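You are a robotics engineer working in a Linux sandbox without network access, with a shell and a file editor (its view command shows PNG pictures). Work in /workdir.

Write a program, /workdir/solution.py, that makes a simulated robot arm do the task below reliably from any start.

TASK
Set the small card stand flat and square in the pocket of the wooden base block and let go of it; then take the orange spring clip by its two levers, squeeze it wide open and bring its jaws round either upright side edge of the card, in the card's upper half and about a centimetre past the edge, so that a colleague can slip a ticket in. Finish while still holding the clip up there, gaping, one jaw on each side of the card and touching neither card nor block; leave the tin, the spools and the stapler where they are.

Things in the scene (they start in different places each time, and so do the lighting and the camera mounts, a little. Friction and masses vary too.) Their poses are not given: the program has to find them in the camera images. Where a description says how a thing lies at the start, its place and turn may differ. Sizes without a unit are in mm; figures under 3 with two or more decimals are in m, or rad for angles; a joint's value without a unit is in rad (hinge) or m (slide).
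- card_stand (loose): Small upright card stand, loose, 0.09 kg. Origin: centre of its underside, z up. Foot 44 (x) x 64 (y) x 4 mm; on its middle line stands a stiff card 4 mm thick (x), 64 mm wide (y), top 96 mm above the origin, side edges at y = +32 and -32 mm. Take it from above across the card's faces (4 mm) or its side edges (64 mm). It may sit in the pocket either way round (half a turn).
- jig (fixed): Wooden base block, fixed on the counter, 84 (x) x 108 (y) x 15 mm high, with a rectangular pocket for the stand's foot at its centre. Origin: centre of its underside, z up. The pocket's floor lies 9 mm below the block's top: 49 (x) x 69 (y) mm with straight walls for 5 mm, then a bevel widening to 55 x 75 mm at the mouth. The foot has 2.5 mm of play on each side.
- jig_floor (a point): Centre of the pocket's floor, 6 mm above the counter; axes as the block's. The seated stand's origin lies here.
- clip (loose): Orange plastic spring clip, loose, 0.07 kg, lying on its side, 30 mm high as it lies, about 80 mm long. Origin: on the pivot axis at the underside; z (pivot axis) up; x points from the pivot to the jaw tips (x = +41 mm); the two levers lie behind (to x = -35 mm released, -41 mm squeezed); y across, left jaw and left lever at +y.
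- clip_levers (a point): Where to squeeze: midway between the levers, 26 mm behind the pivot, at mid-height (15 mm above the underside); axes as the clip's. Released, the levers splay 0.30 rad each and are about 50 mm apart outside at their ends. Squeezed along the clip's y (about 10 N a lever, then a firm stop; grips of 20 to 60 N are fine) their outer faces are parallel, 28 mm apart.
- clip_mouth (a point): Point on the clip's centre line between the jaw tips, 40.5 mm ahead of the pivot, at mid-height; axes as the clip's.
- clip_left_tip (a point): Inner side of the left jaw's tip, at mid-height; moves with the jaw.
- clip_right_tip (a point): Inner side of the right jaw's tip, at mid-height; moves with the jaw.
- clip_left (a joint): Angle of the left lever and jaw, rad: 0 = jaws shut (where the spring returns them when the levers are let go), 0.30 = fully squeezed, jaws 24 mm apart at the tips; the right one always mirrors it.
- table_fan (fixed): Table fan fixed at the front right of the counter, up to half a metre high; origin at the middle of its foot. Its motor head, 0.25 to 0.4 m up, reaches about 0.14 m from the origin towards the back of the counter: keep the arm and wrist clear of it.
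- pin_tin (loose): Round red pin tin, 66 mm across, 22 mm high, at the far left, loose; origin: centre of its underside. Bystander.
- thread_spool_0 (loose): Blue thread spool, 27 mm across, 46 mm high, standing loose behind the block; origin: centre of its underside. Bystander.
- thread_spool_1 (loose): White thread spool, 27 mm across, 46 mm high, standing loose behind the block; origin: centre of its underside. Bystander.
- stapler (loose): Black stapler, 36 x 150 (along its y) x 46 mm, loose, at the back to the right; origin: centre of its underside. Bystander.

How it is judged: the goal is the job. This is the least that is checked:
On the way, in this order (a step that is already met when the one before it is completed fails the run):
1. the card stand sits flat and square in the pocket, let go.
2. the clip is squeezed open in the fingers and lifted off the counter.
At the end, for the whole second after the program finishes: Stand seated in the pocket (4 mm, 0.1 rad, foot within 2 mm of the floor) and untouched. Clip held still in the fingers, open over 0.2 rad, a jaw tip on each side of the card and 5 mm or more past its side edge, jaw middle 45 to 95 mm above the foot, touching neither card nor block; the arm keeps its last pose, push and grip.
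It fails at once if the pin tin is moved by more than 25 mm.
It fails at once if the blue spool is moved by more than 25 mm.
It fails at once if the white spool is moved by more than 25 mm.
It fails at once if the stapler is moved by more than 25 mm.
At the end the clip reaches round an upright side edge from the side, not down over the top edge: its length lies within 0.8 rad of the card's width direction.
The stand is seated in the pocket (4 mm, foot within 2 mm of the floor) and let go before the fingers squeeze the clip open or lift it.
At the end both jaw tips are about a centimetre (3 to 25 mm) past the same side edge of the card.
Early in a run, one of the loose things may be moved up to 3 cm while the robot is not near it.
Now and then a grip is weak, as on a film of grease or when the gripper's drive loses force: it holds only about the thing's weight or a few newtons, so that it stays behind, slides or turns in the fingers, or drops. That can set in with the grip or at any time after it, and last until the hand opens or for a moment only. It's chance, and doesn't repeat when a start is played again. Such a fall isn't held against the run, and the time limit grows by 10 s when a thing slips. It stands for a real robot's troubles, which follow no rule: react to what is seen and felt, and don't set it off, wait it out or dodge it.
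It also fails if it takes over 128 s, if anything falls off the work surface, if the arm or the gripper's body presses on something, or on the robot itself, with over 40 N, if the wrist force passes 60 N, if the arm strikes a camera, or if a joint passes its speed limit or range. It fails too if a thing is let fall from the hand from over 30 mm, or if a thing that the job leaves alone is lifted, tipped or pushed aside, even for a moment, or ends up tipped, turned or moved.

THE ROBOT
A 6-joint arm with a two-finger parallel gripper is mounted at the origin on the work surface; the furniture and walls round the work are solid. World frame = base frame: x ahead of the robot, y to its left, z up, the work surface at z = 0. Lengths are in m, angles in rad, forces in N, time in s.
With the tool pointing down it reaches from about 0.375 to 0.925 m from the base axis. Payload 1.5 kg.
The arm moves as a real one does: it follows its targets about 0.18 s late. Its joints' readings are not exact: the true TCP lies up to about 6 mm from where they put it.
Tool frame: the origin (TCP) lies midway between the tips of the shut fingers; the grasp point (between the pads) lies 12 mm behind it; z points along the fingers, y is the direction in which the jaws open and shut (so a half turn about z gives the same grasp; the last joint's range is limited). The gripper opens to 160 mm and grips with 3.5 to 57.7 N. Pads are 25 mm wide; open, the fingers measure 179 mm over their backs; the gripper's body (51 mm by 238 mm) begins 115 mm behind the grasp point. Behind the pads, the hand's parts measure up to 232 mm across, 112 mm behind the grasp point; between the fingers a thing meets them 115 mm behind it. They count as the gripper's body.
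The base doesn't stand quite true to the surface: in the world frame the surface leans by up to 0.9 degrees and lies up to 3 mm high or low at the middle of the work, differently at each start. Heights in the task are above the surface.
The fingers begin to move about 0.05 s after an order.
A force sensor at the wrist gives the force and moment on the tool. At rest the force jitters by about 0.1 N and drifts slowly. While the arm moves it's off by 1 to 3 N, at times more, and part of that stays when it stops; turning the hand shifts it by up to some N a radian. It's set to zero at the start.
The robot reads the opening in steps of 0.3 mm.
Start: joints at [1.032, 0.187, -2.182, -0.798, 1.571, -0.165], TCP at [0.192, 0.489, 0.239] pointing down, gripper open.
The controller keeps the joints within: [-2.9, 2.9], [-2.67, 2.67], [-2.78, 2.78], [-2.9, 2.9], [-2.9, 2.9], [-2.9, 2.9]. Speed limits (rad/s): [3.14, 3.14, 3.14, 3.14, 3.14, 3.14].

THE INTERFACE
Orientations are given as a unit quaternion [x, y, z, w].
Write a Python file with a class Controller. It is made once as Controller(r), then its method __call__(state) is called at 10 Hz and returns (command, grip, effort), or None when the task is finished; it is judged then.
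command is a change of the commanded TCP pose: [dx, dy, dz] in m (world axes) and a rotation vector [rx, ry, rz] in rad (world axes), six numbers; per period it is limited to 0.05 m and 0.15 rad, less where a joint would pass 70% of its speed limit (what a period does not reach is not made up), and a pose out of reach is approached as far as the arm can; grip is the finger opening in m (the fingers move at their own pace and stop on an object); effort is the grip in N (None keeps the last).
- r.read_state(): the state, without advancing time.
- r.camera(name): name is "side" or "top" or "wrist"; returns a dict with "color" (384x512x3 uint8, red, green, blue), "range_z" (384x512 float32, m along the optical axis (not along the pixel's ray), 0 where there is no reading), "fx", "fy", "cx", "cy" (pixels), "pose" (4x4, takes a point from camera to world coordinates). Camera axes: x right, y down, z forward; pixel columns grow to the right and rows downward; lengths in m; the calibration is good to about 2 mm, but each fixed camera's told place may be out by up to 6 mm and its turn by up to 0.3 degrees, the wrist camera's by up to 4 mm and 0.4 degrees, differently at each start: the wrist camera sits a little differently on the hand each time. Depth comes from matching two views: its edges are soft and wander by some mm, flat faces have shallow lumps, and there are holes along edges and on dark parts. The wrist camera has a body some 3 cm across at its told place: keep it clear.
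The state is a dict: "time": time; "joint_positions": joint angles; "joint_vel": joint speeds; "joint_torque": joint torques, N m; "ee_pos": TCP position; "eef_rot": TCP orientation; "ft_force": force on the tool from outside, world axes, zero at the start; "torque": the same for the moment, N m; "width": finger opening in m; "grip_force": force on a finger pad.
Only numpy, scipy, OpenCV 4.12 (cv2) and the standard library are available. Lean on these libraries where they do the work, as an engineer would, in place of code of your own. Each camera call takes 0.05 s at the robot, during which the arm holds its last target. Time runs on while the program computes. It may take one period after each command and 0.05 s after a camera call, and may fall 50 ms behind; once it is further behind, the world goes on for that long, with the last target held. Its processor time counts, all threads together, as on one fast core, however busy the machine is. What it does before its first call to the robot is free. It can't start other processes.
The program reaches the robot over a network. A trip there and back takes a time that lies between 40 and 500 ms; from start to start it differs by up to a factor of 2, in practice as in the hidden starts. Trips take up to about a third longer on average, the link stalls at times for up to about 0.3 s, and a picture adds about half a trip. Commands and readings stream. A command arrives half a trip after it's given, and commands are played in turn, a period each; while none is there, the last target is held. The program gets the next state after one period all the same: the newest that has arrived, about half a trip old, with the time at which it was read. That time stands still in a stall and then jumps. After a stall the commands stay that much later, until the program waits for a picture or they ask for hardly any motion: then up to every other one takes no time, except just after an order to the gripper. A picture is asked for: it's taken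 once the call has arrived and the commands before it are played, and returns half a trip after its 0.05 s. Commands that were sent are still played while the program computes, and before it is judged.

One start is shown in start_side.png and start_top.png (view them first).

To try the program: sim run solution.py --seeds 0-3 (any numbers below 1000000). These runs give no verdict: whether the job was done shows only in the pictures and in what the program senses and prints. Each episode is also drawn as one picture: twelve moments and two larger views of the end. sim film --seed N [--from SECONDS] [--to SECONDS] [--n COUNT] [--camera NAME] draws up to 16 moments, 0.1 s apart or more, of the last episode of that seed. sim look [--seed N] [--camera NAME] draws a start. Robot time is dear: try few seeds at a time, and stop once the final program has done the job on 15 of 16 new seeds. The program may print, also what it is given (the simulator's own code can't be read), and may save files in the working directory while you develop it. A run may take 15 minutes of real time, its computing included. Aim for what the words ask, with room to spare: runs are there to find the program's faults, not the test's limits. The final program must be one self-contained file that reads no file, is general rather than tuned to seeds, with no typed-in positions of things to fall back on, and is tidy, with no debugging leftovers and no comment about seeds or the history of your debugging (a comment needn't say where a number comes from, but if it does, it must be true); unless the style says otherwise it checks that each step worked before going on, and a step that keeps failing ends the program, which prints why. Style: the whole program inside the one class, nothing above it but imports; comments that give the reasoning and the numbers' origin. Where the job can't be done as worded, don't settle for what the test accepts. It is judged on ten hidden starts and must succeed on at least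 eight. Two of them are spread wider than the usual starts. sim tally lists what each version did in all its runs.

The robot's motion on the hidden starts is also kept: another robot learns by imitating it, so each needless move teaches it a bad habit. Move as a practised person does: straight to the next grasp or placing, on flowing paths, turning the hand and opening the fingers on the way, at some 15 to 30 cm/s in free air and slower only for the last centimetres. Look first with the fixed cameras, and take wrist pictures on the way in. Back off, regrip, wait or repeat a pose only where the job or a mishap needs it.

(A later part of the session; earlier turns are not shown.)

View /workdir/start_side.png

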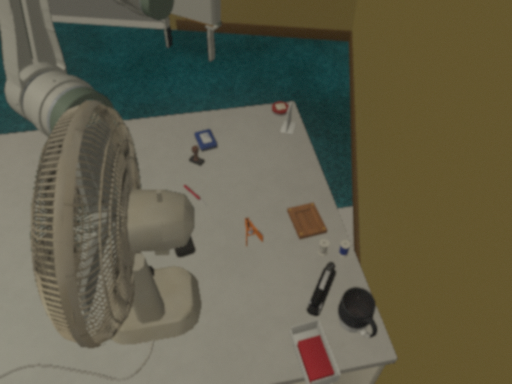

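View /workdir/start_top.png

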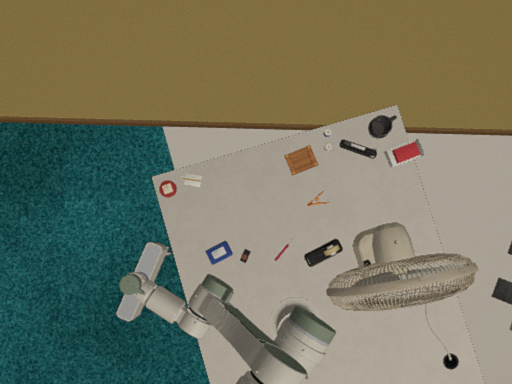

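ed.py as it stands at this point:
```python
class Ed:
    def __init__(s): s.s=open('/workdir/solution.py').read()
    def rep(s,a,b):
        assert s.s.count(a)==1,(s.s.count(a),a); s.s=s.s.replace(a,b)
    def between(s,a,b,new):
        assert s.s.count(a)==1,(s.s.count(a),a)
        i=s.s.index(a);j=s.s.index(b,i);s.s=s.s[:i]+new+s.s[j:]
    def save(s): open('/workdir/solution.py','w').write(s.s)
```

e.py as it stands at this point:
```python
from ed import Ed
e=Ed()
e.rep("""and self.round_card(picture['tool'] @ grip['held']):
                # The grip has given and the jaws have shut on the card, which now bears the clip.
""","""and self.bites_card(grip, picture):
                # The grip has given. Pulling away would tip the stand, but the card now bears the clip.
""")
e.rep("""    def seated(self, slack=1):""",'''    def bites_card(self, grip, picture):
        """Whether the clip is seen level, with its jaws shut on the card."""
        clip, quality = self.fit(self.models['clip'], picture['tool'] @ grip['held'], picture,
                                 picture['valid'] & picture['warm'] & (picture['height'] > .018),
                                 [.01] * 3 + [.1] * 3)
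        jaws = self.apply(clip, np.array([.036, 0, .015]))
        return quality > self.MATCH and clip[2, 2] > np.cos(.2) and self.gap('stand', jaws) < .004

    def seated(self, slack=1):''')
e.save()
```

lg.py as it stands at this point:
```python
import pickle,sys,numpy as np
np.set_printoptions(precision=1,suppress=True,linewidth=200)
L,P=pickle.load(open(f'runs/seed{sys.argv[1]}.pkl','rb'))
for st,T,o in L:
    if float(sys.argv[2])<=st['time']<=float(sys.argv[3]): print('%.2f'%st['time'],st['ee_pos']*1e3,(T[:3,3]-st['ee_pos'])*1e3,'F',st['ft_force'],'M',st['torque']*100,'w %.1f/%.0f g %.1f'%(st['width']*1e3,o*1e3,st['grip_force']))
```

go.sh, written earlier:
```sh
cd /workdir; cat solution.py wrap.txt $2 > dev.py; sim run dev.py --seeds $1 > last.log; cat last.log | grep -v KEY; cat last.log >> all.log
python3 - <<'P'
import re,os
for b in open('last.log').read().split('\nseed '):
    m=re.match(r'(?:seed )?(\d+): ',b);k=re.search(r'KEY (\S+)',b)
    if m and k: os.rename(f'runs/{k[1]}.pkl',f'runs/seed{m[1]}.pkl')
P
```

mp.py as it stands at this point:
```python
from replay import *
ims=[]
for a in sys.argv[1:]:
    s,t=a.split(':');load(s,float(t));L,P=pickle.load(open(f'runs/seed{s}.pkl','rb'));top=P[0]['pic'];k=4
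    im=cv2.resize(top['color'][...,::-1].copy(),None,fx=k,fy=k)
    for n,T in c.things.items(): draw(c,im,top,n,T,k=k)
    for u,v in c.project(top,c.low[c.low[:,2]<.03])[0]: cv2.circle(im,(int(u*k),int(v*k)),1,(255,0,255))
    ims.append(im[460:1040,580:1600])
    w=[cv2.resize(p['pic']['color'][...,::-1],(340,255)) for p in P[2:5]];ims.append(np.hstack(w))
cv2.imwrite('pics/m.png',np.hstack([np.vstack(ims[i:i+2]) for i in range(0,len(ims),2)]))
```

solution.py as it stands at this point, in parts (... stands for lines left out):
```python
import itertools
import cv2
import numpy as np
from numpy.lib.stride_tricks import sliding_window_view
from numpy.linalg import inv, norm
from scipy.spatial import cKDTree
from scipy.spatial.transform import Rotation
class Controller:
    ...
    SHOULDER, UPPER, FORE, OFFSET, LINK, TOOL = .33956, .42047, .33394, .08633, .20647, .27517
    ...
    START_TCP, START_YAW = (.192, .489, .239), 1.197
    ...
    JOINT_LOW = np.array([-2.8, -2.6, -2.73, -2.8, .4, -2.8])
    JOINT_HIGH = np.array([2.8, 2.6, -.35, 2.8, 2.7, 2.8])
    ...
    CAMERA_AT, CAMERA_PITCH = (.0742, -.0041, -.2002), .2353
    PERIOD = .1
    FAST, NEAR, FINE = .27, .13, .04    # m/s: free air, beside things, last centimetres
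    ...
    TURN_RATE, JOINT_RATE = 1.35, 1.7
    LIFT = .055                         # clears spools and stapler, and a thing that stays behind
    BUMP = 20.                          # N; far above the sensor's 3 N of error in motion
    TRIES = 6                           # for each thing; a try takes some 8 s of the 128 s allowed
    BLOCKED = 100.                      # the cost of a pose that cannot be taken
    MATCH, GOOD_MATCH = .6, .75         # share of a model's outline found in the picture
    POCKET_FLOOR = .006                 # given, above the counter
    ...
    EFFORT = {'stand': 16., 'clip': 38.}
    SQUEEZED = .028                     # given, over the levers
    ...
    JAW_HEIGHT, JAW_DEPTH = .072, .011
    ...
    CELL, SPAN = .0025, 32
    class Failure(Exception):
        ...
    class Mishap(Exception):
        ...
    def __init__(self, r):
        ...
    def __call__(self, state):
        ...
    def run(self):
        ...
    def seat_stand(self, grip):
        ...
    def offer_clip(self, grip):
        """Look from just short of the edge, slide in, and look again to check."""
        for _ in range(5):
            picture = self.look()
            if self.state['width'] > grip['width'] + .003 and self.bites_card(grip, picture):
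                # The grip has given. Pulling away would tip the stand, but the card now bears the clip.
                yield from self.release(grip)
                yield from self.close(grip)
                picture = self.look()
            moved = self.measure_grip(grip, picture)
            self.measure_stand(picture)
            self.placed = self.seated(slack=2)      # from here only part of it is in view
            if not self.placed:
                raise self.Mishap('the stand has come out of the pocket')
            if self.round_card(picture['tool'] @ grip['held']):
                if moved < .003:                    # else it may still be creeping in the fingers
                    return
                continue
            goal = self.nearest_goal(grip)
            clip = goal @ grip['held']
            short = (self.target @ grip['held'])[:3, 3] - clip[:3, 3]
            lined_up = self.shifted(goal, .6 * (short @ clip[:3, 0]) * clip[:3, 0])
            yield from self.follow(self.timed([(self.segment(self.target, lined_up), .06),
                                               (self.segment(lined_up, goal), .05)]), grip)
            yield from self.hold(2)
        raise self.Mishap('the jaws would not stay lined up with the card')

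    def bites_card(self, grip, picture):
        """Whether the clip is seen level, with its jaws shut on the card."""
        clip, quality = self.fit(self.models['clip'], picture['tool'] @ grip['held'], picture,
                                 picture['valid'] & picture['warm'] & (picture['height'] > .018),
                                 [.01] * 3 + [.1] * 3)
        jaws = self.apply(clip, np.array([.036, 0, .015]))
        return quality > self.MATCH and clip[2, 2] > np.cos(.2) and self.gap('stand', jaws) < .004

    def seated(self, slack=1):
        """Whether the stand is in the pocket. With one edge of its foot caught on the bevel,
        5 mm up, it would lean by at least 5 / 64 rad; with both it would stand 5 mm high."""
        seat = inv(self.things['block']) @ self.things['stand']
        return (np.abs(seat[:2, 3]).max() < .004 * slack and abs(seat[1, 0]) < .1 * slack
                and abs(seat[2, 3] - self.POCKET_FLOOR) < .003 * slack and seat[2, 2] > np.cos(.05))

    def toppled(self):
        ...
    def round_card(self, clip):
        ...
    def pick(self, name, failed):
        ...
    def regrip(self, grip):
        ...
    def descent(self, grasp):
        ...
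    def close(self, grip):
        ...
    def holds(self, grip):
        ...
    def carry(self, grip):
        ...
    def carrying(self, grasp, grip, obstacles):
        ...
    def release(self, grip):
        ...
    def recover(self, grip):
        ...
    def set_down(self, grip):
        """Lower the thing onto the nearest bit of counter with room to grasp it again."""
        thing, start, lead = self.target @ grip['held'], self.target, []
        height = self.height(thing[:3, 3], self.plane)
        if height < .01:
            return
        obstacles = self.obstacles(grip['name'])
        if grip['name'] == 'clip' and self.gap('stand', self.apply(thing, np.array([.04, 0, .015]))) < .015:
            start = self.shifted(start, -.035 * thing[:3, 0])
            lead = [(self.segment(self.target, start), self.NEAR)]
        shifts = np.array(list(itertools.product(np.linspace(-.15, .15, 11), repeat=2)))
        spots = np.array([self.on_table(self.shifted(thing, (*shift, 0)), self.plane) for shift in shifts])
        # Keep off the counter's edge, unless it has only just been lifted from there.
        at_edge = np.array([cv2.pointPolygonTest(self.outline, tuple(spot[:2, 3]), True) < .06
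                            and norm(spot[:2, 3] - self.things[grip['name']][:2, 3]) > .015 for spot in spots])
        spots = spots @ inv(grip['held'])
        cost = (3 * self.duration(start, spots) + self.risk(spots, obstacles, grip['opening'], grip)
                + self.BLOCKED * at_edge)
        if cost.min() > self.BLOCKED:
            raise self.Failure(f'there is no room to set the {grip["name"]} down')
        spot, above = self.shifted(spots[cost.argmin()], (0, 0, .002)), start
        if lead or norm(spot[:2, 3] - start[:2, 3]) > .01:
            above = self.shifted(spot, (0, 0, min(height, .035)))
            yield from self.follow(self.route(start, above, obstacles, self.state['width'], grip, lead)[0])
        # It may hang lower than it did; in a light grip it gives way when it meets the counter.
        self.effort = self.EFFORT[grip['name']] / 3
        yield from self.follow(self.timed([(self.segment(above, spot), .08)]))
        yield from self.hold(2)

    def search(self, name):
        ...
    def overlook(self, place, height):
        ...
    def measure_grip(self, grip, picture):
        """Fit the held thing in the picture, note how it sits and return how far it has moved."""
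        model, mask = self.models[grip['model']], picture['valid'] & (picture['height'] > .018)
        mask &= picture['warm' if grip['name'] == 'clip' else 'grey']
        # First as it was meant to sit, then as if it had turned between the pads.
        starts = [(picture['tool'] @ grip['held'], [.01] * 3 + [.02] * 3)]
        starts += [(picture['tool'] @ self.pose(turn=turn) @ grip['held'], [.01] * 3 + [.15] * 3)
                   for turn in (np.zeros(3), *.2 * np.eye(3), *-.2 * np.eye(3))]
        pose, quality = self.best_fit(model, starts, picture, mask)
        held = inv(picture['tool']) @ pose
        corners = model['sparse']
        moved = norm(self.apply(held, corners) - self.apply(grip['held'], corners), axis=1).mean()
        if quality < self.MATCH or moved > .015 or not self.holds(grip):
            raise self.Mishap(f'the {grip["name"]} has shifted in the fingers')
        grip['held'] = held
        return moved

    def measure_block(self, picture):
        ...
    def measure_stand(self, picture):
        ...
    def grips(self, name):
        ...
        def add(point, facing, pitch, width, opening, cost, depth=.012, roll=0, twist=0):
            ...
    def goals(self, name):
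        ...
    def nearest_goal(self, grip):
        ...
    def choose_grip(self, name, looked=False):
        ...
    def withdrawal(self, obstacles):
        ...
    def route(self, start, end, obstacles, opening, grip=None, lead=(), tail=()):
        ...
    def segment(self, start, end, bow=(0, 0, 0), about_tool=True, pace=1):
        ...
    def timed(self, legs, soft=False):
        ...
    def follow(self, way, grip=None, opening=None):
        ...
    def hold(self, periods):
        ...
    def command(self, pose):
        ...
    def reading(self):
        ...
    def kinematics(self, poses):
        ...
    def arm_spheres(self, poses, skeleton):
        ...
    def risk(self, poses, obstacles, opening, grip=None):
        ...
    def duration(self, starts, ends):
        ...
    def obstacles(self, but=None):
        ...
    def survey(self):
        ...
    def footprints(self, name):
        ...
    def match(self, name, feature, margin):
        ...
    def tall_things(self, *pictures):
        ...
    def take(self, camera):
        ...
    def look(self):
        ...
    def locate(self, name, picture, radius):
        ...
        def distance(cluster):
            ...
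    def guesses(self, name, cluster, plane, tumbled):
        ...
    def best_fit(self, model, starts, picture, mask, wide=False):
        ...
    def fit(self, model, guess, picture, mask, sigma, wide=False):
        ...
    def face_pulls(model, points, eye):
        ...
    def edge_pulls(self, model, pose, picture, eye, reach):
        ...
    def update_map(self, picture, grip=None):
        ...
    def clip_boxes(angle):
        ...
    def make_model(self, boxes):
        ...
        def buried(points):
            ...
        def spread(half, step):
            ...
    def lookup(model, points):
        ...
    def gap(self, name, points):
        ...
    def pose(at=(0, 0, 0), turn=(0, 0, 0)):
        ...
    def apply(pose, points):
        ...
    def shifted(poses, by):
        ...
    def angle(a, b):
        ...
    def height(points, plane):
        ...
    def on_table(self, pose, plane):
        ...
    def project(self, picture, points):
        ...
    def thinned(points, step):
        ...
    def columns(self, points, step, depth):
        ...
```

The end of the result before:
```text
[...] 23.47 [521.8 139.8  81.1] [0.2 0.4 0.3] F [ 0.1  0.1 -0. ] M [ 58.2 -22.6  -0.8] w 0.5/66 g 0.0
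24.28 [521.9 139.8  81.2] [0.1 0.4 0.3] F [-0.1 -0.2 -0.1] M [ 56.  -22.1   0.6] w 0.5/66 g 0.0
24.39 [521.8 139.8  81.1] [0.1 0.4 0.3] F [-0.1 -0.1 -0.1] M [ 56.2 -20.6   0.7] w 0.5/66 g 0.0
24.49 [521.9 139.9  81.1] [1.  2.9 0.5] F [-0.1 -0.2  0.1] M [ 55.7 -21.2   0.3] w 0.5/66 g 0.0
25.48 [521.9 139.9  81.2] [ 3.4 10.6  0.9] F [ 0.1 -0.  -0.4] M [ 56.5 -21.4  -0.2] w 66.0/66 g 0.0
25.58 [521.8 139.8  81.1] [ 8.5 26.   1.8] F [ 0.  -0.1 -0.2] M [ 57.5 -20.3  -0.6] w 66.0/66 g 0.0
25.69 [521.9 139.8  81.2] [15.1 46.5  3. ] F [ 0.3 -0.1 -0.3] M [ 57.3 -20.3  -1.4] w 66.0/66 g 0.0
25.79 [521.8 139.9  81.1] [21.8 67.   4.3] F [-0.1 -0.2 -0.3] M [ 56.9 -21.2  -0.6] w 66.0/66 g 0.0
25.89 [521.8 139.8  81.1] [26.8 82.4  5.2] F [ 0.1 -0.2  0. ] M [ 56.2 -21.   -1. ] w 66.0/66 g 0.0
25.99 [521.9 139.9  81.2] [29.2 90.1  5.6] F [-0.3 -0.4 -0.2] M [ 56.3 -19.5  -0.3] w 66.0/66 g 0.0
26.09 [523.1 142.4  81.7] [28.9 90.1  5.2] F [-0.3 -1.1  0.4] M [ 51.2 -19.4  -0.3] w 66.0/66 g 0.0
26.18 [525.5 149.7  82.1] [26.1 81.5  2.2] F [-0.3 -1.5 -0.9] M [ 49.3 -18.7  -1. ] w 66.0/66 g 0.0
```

```bash
cd /workdir && cat > e.py <<'E'
from ed import Ed
e=Ed()
e.between("            if self.state['width'] > grip['width'] + .003 and self.bites_card","            moved = self.measure_grip(grip, picture)\n            self.measure_stand","")
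e.between("    def bites_card(","    def seated(self","")
e.rep("""        if grip['name'] == 'clip' and self.gap('stand', self.apply(thing, np.array([.04, 0, .015]))) < .015:
""","""        if grip['name'] == 'clip' and self.gap('stand', self.apply(thing, np.array([.04, 0, .015]))) < .015:
            # Jaws that are round the card first go back the way they came.
""")
e.save()
E
python3 e.py; sed -n '/def offer_clip/,/def toppled/p' solution.py; bash go.sh 104 w3.txt | grep -v "fit block" | grep -v "q=0.[0-5]";  python3 lg.py 104 21.5 26 | cut -c1-150
```

```text
    def offer_clip(self, grip):
        """Look from just short of the edge, slide in, and look again to check."""
        for _ in range(5):
            picture = self.look()
            moved = self.measure_grip(grip, picture)
            self.measure_stand(picture)
            self.placed = self.seated(slack=2)      # from here only part of it is in view
            if not self.placed:
                raise self.Mishap('the stand has come out of the pocket')
            if self.round_card(picture['tool'] @ grip['held']):
                if moved < .003:                    # else it may still be creeping in the fingers
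                    return
                continue
            goal = self.nearest_goal(grip)
            clip = goal @ grip['held']
            short = (self.target @ grip['held'])[:3, 3] - clip[:3, 3]
            lined_up = self.shifted(goal, .6 * (short @ clip[:3, 0]) * clip[:3, 0])
            yield from self.follow(self.timed([(self.segment(self.target, lined_up), .06),
                                               (self.segment(lined_up, goal), .05)]), grip)
            yield from self.hold(2)
        raise self.Mishap('the jaws would not stay lined up with the card')

    def seated(self, slack=1):
        """Whether the stand is in the pocket. With one edge of its foot caught on the bevel,
        5 mm up, it would lean by at least 5 / 64 rad; with both it would stand 5 mm high."""
        seat = inv(self.things['block']) @ self.things['stand']
        return (np.abs(seat[:2, 3]).max() < .004 * slack and abs(seat[1, 0]) < .1 * slack
                and abs(seat[2, 3] - self.POCKET_FLOOR) < .003 * slack and seat[2, 2] > np.cos(.05))

    def toppled(self):
seed 104: ran (31.93 s, 0.93 s of it while the program computed)
  peaks (forces smoothed over 0.04 s; joint_speed as a share of its limit): {'wrist_N': 8.93, 'joint_speed': 0.38}
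  printed:
      grip stand at [ 0.56  -0.148 -0.007] w4 lean 10 az 98 n=36 cpu 0.15
      5.8 fit stand q=0.92 d=[-0.8  1.6 -0.7] rot=[ 0.2  0.3 -2.4]
      grip stand at [ 0.57  -0.15   0.002] w4 lean 10 az 98 n=4 cpu 0.16
      10.1 fit stand q=1.00 d=[ 0.9 -0.7  0.9] rot=[-0.2 -0.3 -0.3]
      12.4 fit stand q=1.00 d=[ 2.6 -1.6  0.9] rot=[-0.1  0.1  1.3]
      grip clip at [0.598 0.242 0.005] w28 lean 31 az 7 n=25 cpu 0.29
      15.8 fit clip q=0.94 d=[ 7.5 -1.  -0.5] rot=[ 0.  -0.9 -3.2]
      grip clip at [0.6   0.218 0.005] w28 lean 30 az 8 n=10 cpu 0.30
      20.2 fit open clip q=0.92 d=[ 1.3 -0.6 -0.6] rot=[-0.   0.2  0.2]
      20.2 fit stand q=0.95 d=[ 0.7 -0.7 -0.5] rot=[-0.  -0.5  0.7]
      WEAK 21.225
      22.1 fit open clip q=0.60 d=[-6.7 -0.4 -6.8] rot=[3.6 6.8 1.9]
    22.1 s: the clip has shifted in the fingers
      25.7 fit clip q=0.94 d=[ 7.1 -1.5 -0.3] rot=[ 0.3 -1.1 -5. ]
      28.6 fit open clip q=0.91 d=[ 0.9 -0.4 -0.1] rot=[-0.   0.4  0.5]
      28.6 fit stand q=0.96 d=[-0.   0.2 -0.1] rot=[ 0.1  0.3 -1. ]
      30.4 fit open clip q=0.93 d=[-0.3  0.   0.1] rot=[0.1 0.3 0. ]
      30.4 fit stand q=0.99 d=[-0.1 -0.6 -0.2] rot=[-0.3 -0.   0. ]
    Done: the stand is seated and the open clip is round the edge of the card.
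      seat [-0.8 -1.   6. ] 0.007
seed 104 drawn, picture: /workdir/pics/film_61_104.png
1 run
22.95 [522.3 139.7  81.4] [1.9 4.9 0.5] F [-0.3 -0.2 -0.9] M [ 63.4 -24.   -0.8] w 44.9/0 g 4.5
23.05 [522.2 139.8  81.3] [ 4.4 11.6  0.6] F [-0.1 -0.2 -0.8] M [ 63.7 -24.   -1. ] w 44.9/0 g 4.5
23.14 [522.2 139.7  81.3] [ 6.9 21.1 -0.5] F [ 0.3 -0.3 -0.8] M [ 64.2 -23.7   0.2] w 44.9/0 g 4.5
23.25 [522.2 139.8  81.3] [ 7.6 32.7 -4.5] F [-0.2 -0.1 -0.9] M [ 64.1 -22.5  -1.2] w 44.9/0 g 4.5
23.35 [522.3 139.8  81.4] [  5.9  44.2 -11.4] F [ 0.1 -0.4 -0.9] M [ 63.8 -24.3  -0.7] w 44.9/0 g 4.5
23.45 [522.2 139.8  81.3] [  3.   53.7 -18.7] F [-0.1  0.  -0.8] M [ 63.7 -25.   -1.2] w 44.9/0 g 4.5
23.55 [522.7 140.2  81.6] [  0.5  58.3 -23.4] F [-0.1 -0.4 -0.8] M [ 58.3 -23.5  -0.1] w 44.9/0 g 4.5
23.65 [524.5 144.   82. ] [ -2.   56.2 -25.4] F [ 0.5 -1.1 -1.4] M [ 59.4 -23.7   1.3] w 44.9/0 g 4.5
23.75 [526.7 150.9  81.6] [ -4.3  49.3 -26.8] F [ 1.2 -0.6 -0.1] M [ 59.9 -25.8   1. ] w 44.9/0 g 4.5
23.85 [529.1 160.3  80.1] [ -6.6  39.8 -30.5] F [-0.  -1.3 -0.6] M [ 60.3 -27.    1.4] w 44.9/0 g 4.5
23.94 [529.8 170.6  76.6] [ -7.4  29.6 -34.1] F [-0.2 -0.4  0.1] M [ 61.  -25.9   2. ] w 44.9/0 g 4.5
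24.04 [529.3 181.5  71.2] [ -6.8  18.6 -35.6] F [0.4 0.6 6.5] M [15.3 -7.3  0.3] w 48.2/0 g 4.5
24.15 [528.  192.8  65.4] [ -5.6   7.4 -36.8] F [1.1 3.1 9. ] M [36.9 -5.  -4.9] w 49.7/0 g 4.4
24.25 [522.4 197.   58.3] [  0.1   3.2 -35. ] F [-0.9  0.5 -0.5] M [ 59.8 -17.3  -4.6] w 49.4/0 g 4.4
24.35 [521.5 199.1  55.7] [  1.    1.1 -34.1] F [-0.2  0.8  0.3] M [ 59.7 -17.9  -2.2] w 47.7/0 g 4.5
24.45 [522.4 199.8  53.9] [ -0.    0.4 -32.3] F [0.3 1.1 0.5] M [ 58.  -16.7  -1.2] w 47.4/0 g 4.5
24.55 [522.9 200.   49.7] [ -0.5   0.2 -28.1] F [0.5 0.9 0.9] M [ 57.6 -19.2  -1.6] w 47.4/0 g 4.5
24.65 [523.1 200.1  43.5] [ -0.6   0.1 -21.9] F [0.7 0.3 0.5] M [ 58.9 -20.    0.6] w 47.2/66 g 4.5
24.75 [522.4 199.8  36.1] [  0.1   0.4 -14.5] F [-0.4  0.3 -0.6] M [ 60.6 -19.3   0. ] w 47.2/66 g 4.5
24.85 [522.  199.6  29.2] [ 0.5  0.6 -7.6] F [-0.3 -0.5 -0.3] M [ 59. -21.  -2.] w 47.2/66 g 4.5
24.95 [521.7 199.5  24. ] [ 1.2  1.4 -3. ] F [-0.5  0.4 -0.6] M [ 61.6 -20.1  -0.8] w 47.2/66 g 4.4
25.77 [522.2 200.   21.2] [ 1.6  2.2 -1.4] F [-0.4  0.4 -0.4] M [ 56.7 -20.7  -0.1] w 66.0/66 g 0.0
25.88 [522.3 200.   21.1] [ 2.   2.9 -1.9] F [-0.1  0.4 -0.6] M [ 56.5 -20.5   0.2] w 66.0/66 g 0.0
25.97 [522.3 200.   21.2] [ 2.   2.9 -2. ] F [ 0.2  0.2 -0.3] M [ 57.2 -19.8   1.2] w 66.0/66 g 0.0
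```

```bash
cd /workdir && cat > e.py <<'E'
from ed import Ed
e=Ed()
e.rep("""        model, mask = self.models[grip['model']], picture['valid'] & (picture['height'] > .018)
""","""        if not self.holds(grip):
            raise self.Mishap(f'the grip on the {grip["name"]} has given')
        model, mask = self.models[grip['model']], picture['valid'] & (picture['height'] > .018)
""")
e.rep("moved > .015 or not self.holds(grip):","moved > .015:")
e.save()
E
python3 e.py; sim run solution.py --seeds 200-205 | tee -a final.log
```

```text
seed 200: ran (21.45 s, 0.82 s of it while the program computed)
  peaks (forces smoothed over 0.04 s; joint_speed as a share of its limit): {'wrist_N': 6.54, 'joint_speed': 0.5}
  printed:
    Done: the stand is seated and the open clip is round the edge of the card.
seed 201: ran (22.18 s, 0.54 s of it while the program computed)
  peaks (forces smoothed over 0.04 s; joint_speed as a share of its limit): {'wrist_N': 6.06, 'joint_speed': 0.27}
  printed:
    Done: the stand is seated and the open clip is round the edge of the card.
seed 202: ran (21.25 s, 1.02 s of it while the program computed)
  peaks (forces smoothed over 0.04 s; joint_speed as a share of its limit): {'wrist_N': 4.41, 'joint_speed': 0.32}
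  printed:
    Done: the stand is seated and the open clip is round the edge of the card.
seed 203: ran (24.81 s, 0.67 s of it while the program computed)
  peaks (forces smoothed over 0.04 s; joint_speed as a share of its limit): {'wrist_N': 5.9, 'joint_speed': 0.5}
  printed:
    Done: the stand is seated and the open clip is round the edge of the card.
seed 204: ran (24.93 s, 0.55 s of it while the program computed)
  peaks (forces smoothed over 0.04 s; joint_speed as a share of its limit): {'wrist_N': 9.03, 'joint_speed': 0.35}
  printed:
    7.3 s: the grip on the stand has given
    Done: the stand is seated and the open clip is round the edge of the card.
seed 205: ran (23.74 s, 0.62 s of it while the program computed)
  peaks (forces smoothed over 0.04 s; joint_speed as a share of its limit): {'wrist_N': 6.01, 'joint_speed': 0.4}
  printed:
    Done: the stand is seated and the open clip is round the edge of the card.
seed 200 drawn, picture: /workdir/pics/film_67_200.png
seed 201 drawn, picture: /workdir/pics/film_67_201.png
seed 202 drawn, picture: /workdir/pics/film_67_202.png
seed 203 drawn, picture: /workdir/pics/film_67_203.png
seed 204 drawn, picture: /workdir/pics/film_67_204.png
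seed 205 drawn, picture: /workdir/pics/film_67_205.png
6 run
```

```bash
cd /workdir && cat > ends.py <<'E'
import sys,glob,cv2,numpy as np
ims=[]
for s in sys.argv[1:]:
    f=sorted(glob.glob(f'pics/film_*_{s}.png'),key=lambda n:int(n.split('_')[1]))[-1];im=cv2.imread(f)[675:]
    im=np.hstack([im[:,100:500],im[:,700:1100][40:340].repeat(3,0).repeat(3,1)[::2,::2][:450]]);cv2.putText(im,s,(5,40),0,1,(0,0,255),2);ims.append(im)
ims+=[ims[0]*0]*(-len(ims)%2)
cv2.imwrite('pics/m.png',np.vstack([np.hstack(ims[i:i+2]) for i in range(0,len(ims),2)]))
E
python3 ends.py 200 201 202 203 204 205
```

View /workdir/pics/m.png

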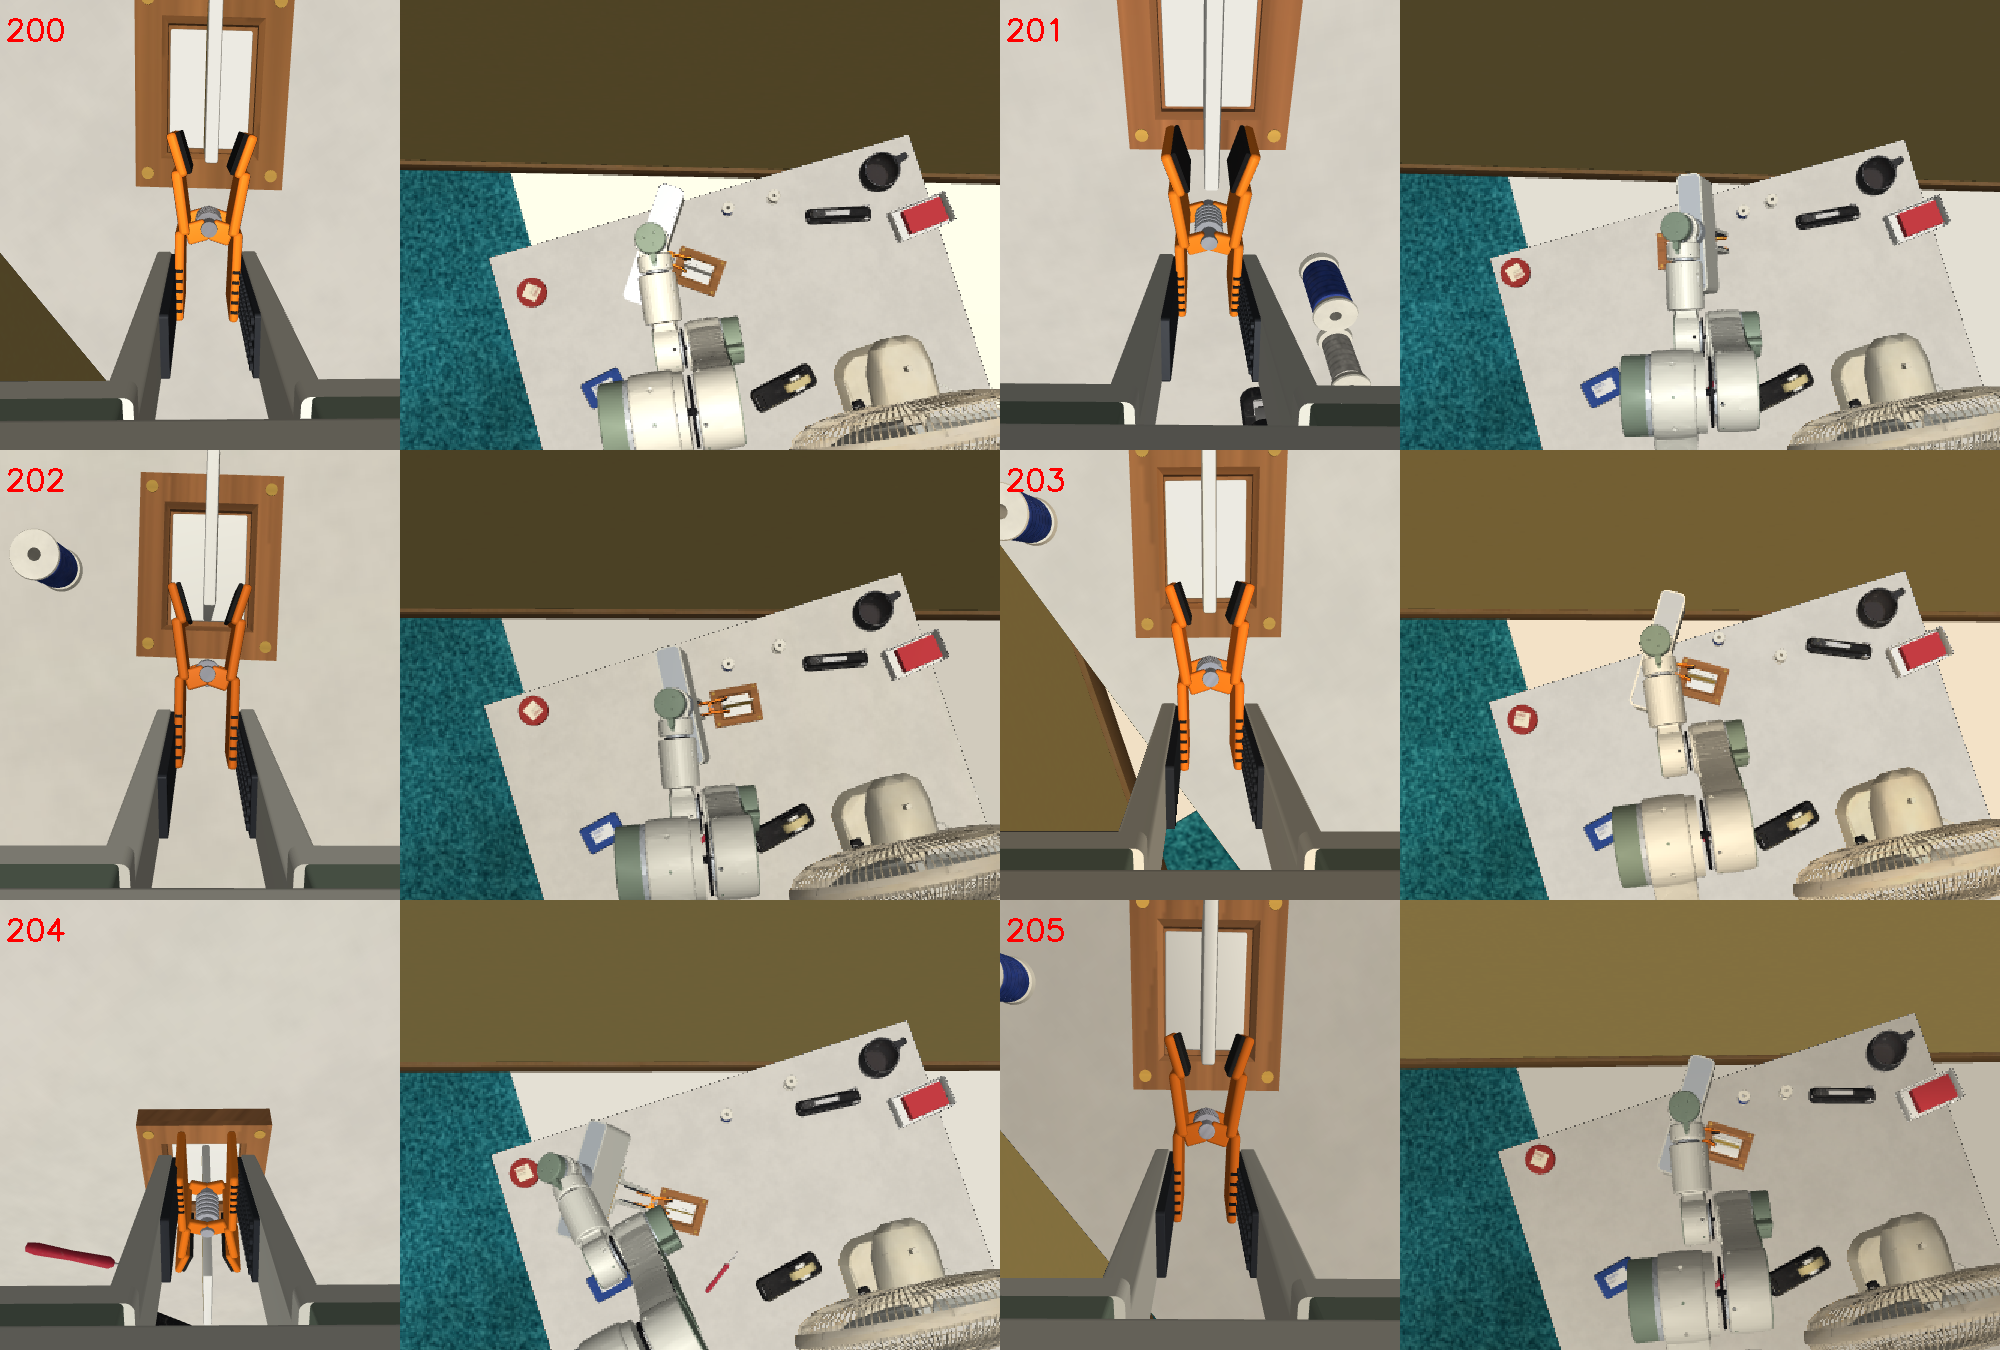

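```bash
cd /workdir && sim run solution.py --seeds 206-210 | tee -a final.log | grep -v drawn; python3 ends.py 206 207 208 209 210
```

View /workdir/pics/m.png

```text
seed 206: ran (19.23 s, 0.63 s of it while the program computed)
  peaks (forces smoothed over 0.04 s; joint_speed as a share of its limit): {'wrist_N': 6.4, 'joint_speed': 0.49}
  printed:
    Done: the stand is seated and the open clip is round the edge of the card.
seed 207: ran (21.49 s, 0.82 s of it while the program computed)
  peaks (forces smoothed over 0.04 s; joint_speed as a share of its limit): {'wrist_N': 5.93, 'joint_speed': 0.38}
  printed:
    Done: the stand is seated and the open clip is round the edge of the card.
seed 208: ran (24.32 s, 0.56 s of it while the program computed)
  peaks (forces smoothed over 0.04 s; joint_speed as a share of its limit): {'wrist_N': 6.05, 'joint_speed': 0.49}
  printed:
    16.3 s: the fingers closed to 37 mm on the clip, with 32 N
    Done: the stand is seated and the open clip is round the edge of the card.
seed 209: ran (21.01 s, 0.63 s of it while the program computed)
  peaks (forces smoothed over 0.04 s; joint_speed as a share of its limit): {'wrist_N': 6.32, 'joint_speed': 0.33}
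  printed:
    Done: the stand is seated and the open clip is round the edge of the card.
seed 210: ran (21.48 s, 0.63 s of it while the program computed)
  peaks (forces smoothed over 0.04 s; joint_speed as a share of its limit): {'wrist_N': 5.27, 'joint_speed': 0.45}
  printed:
    Done: the stand is seated and the open clip is round the edge of the card.
5 run
```

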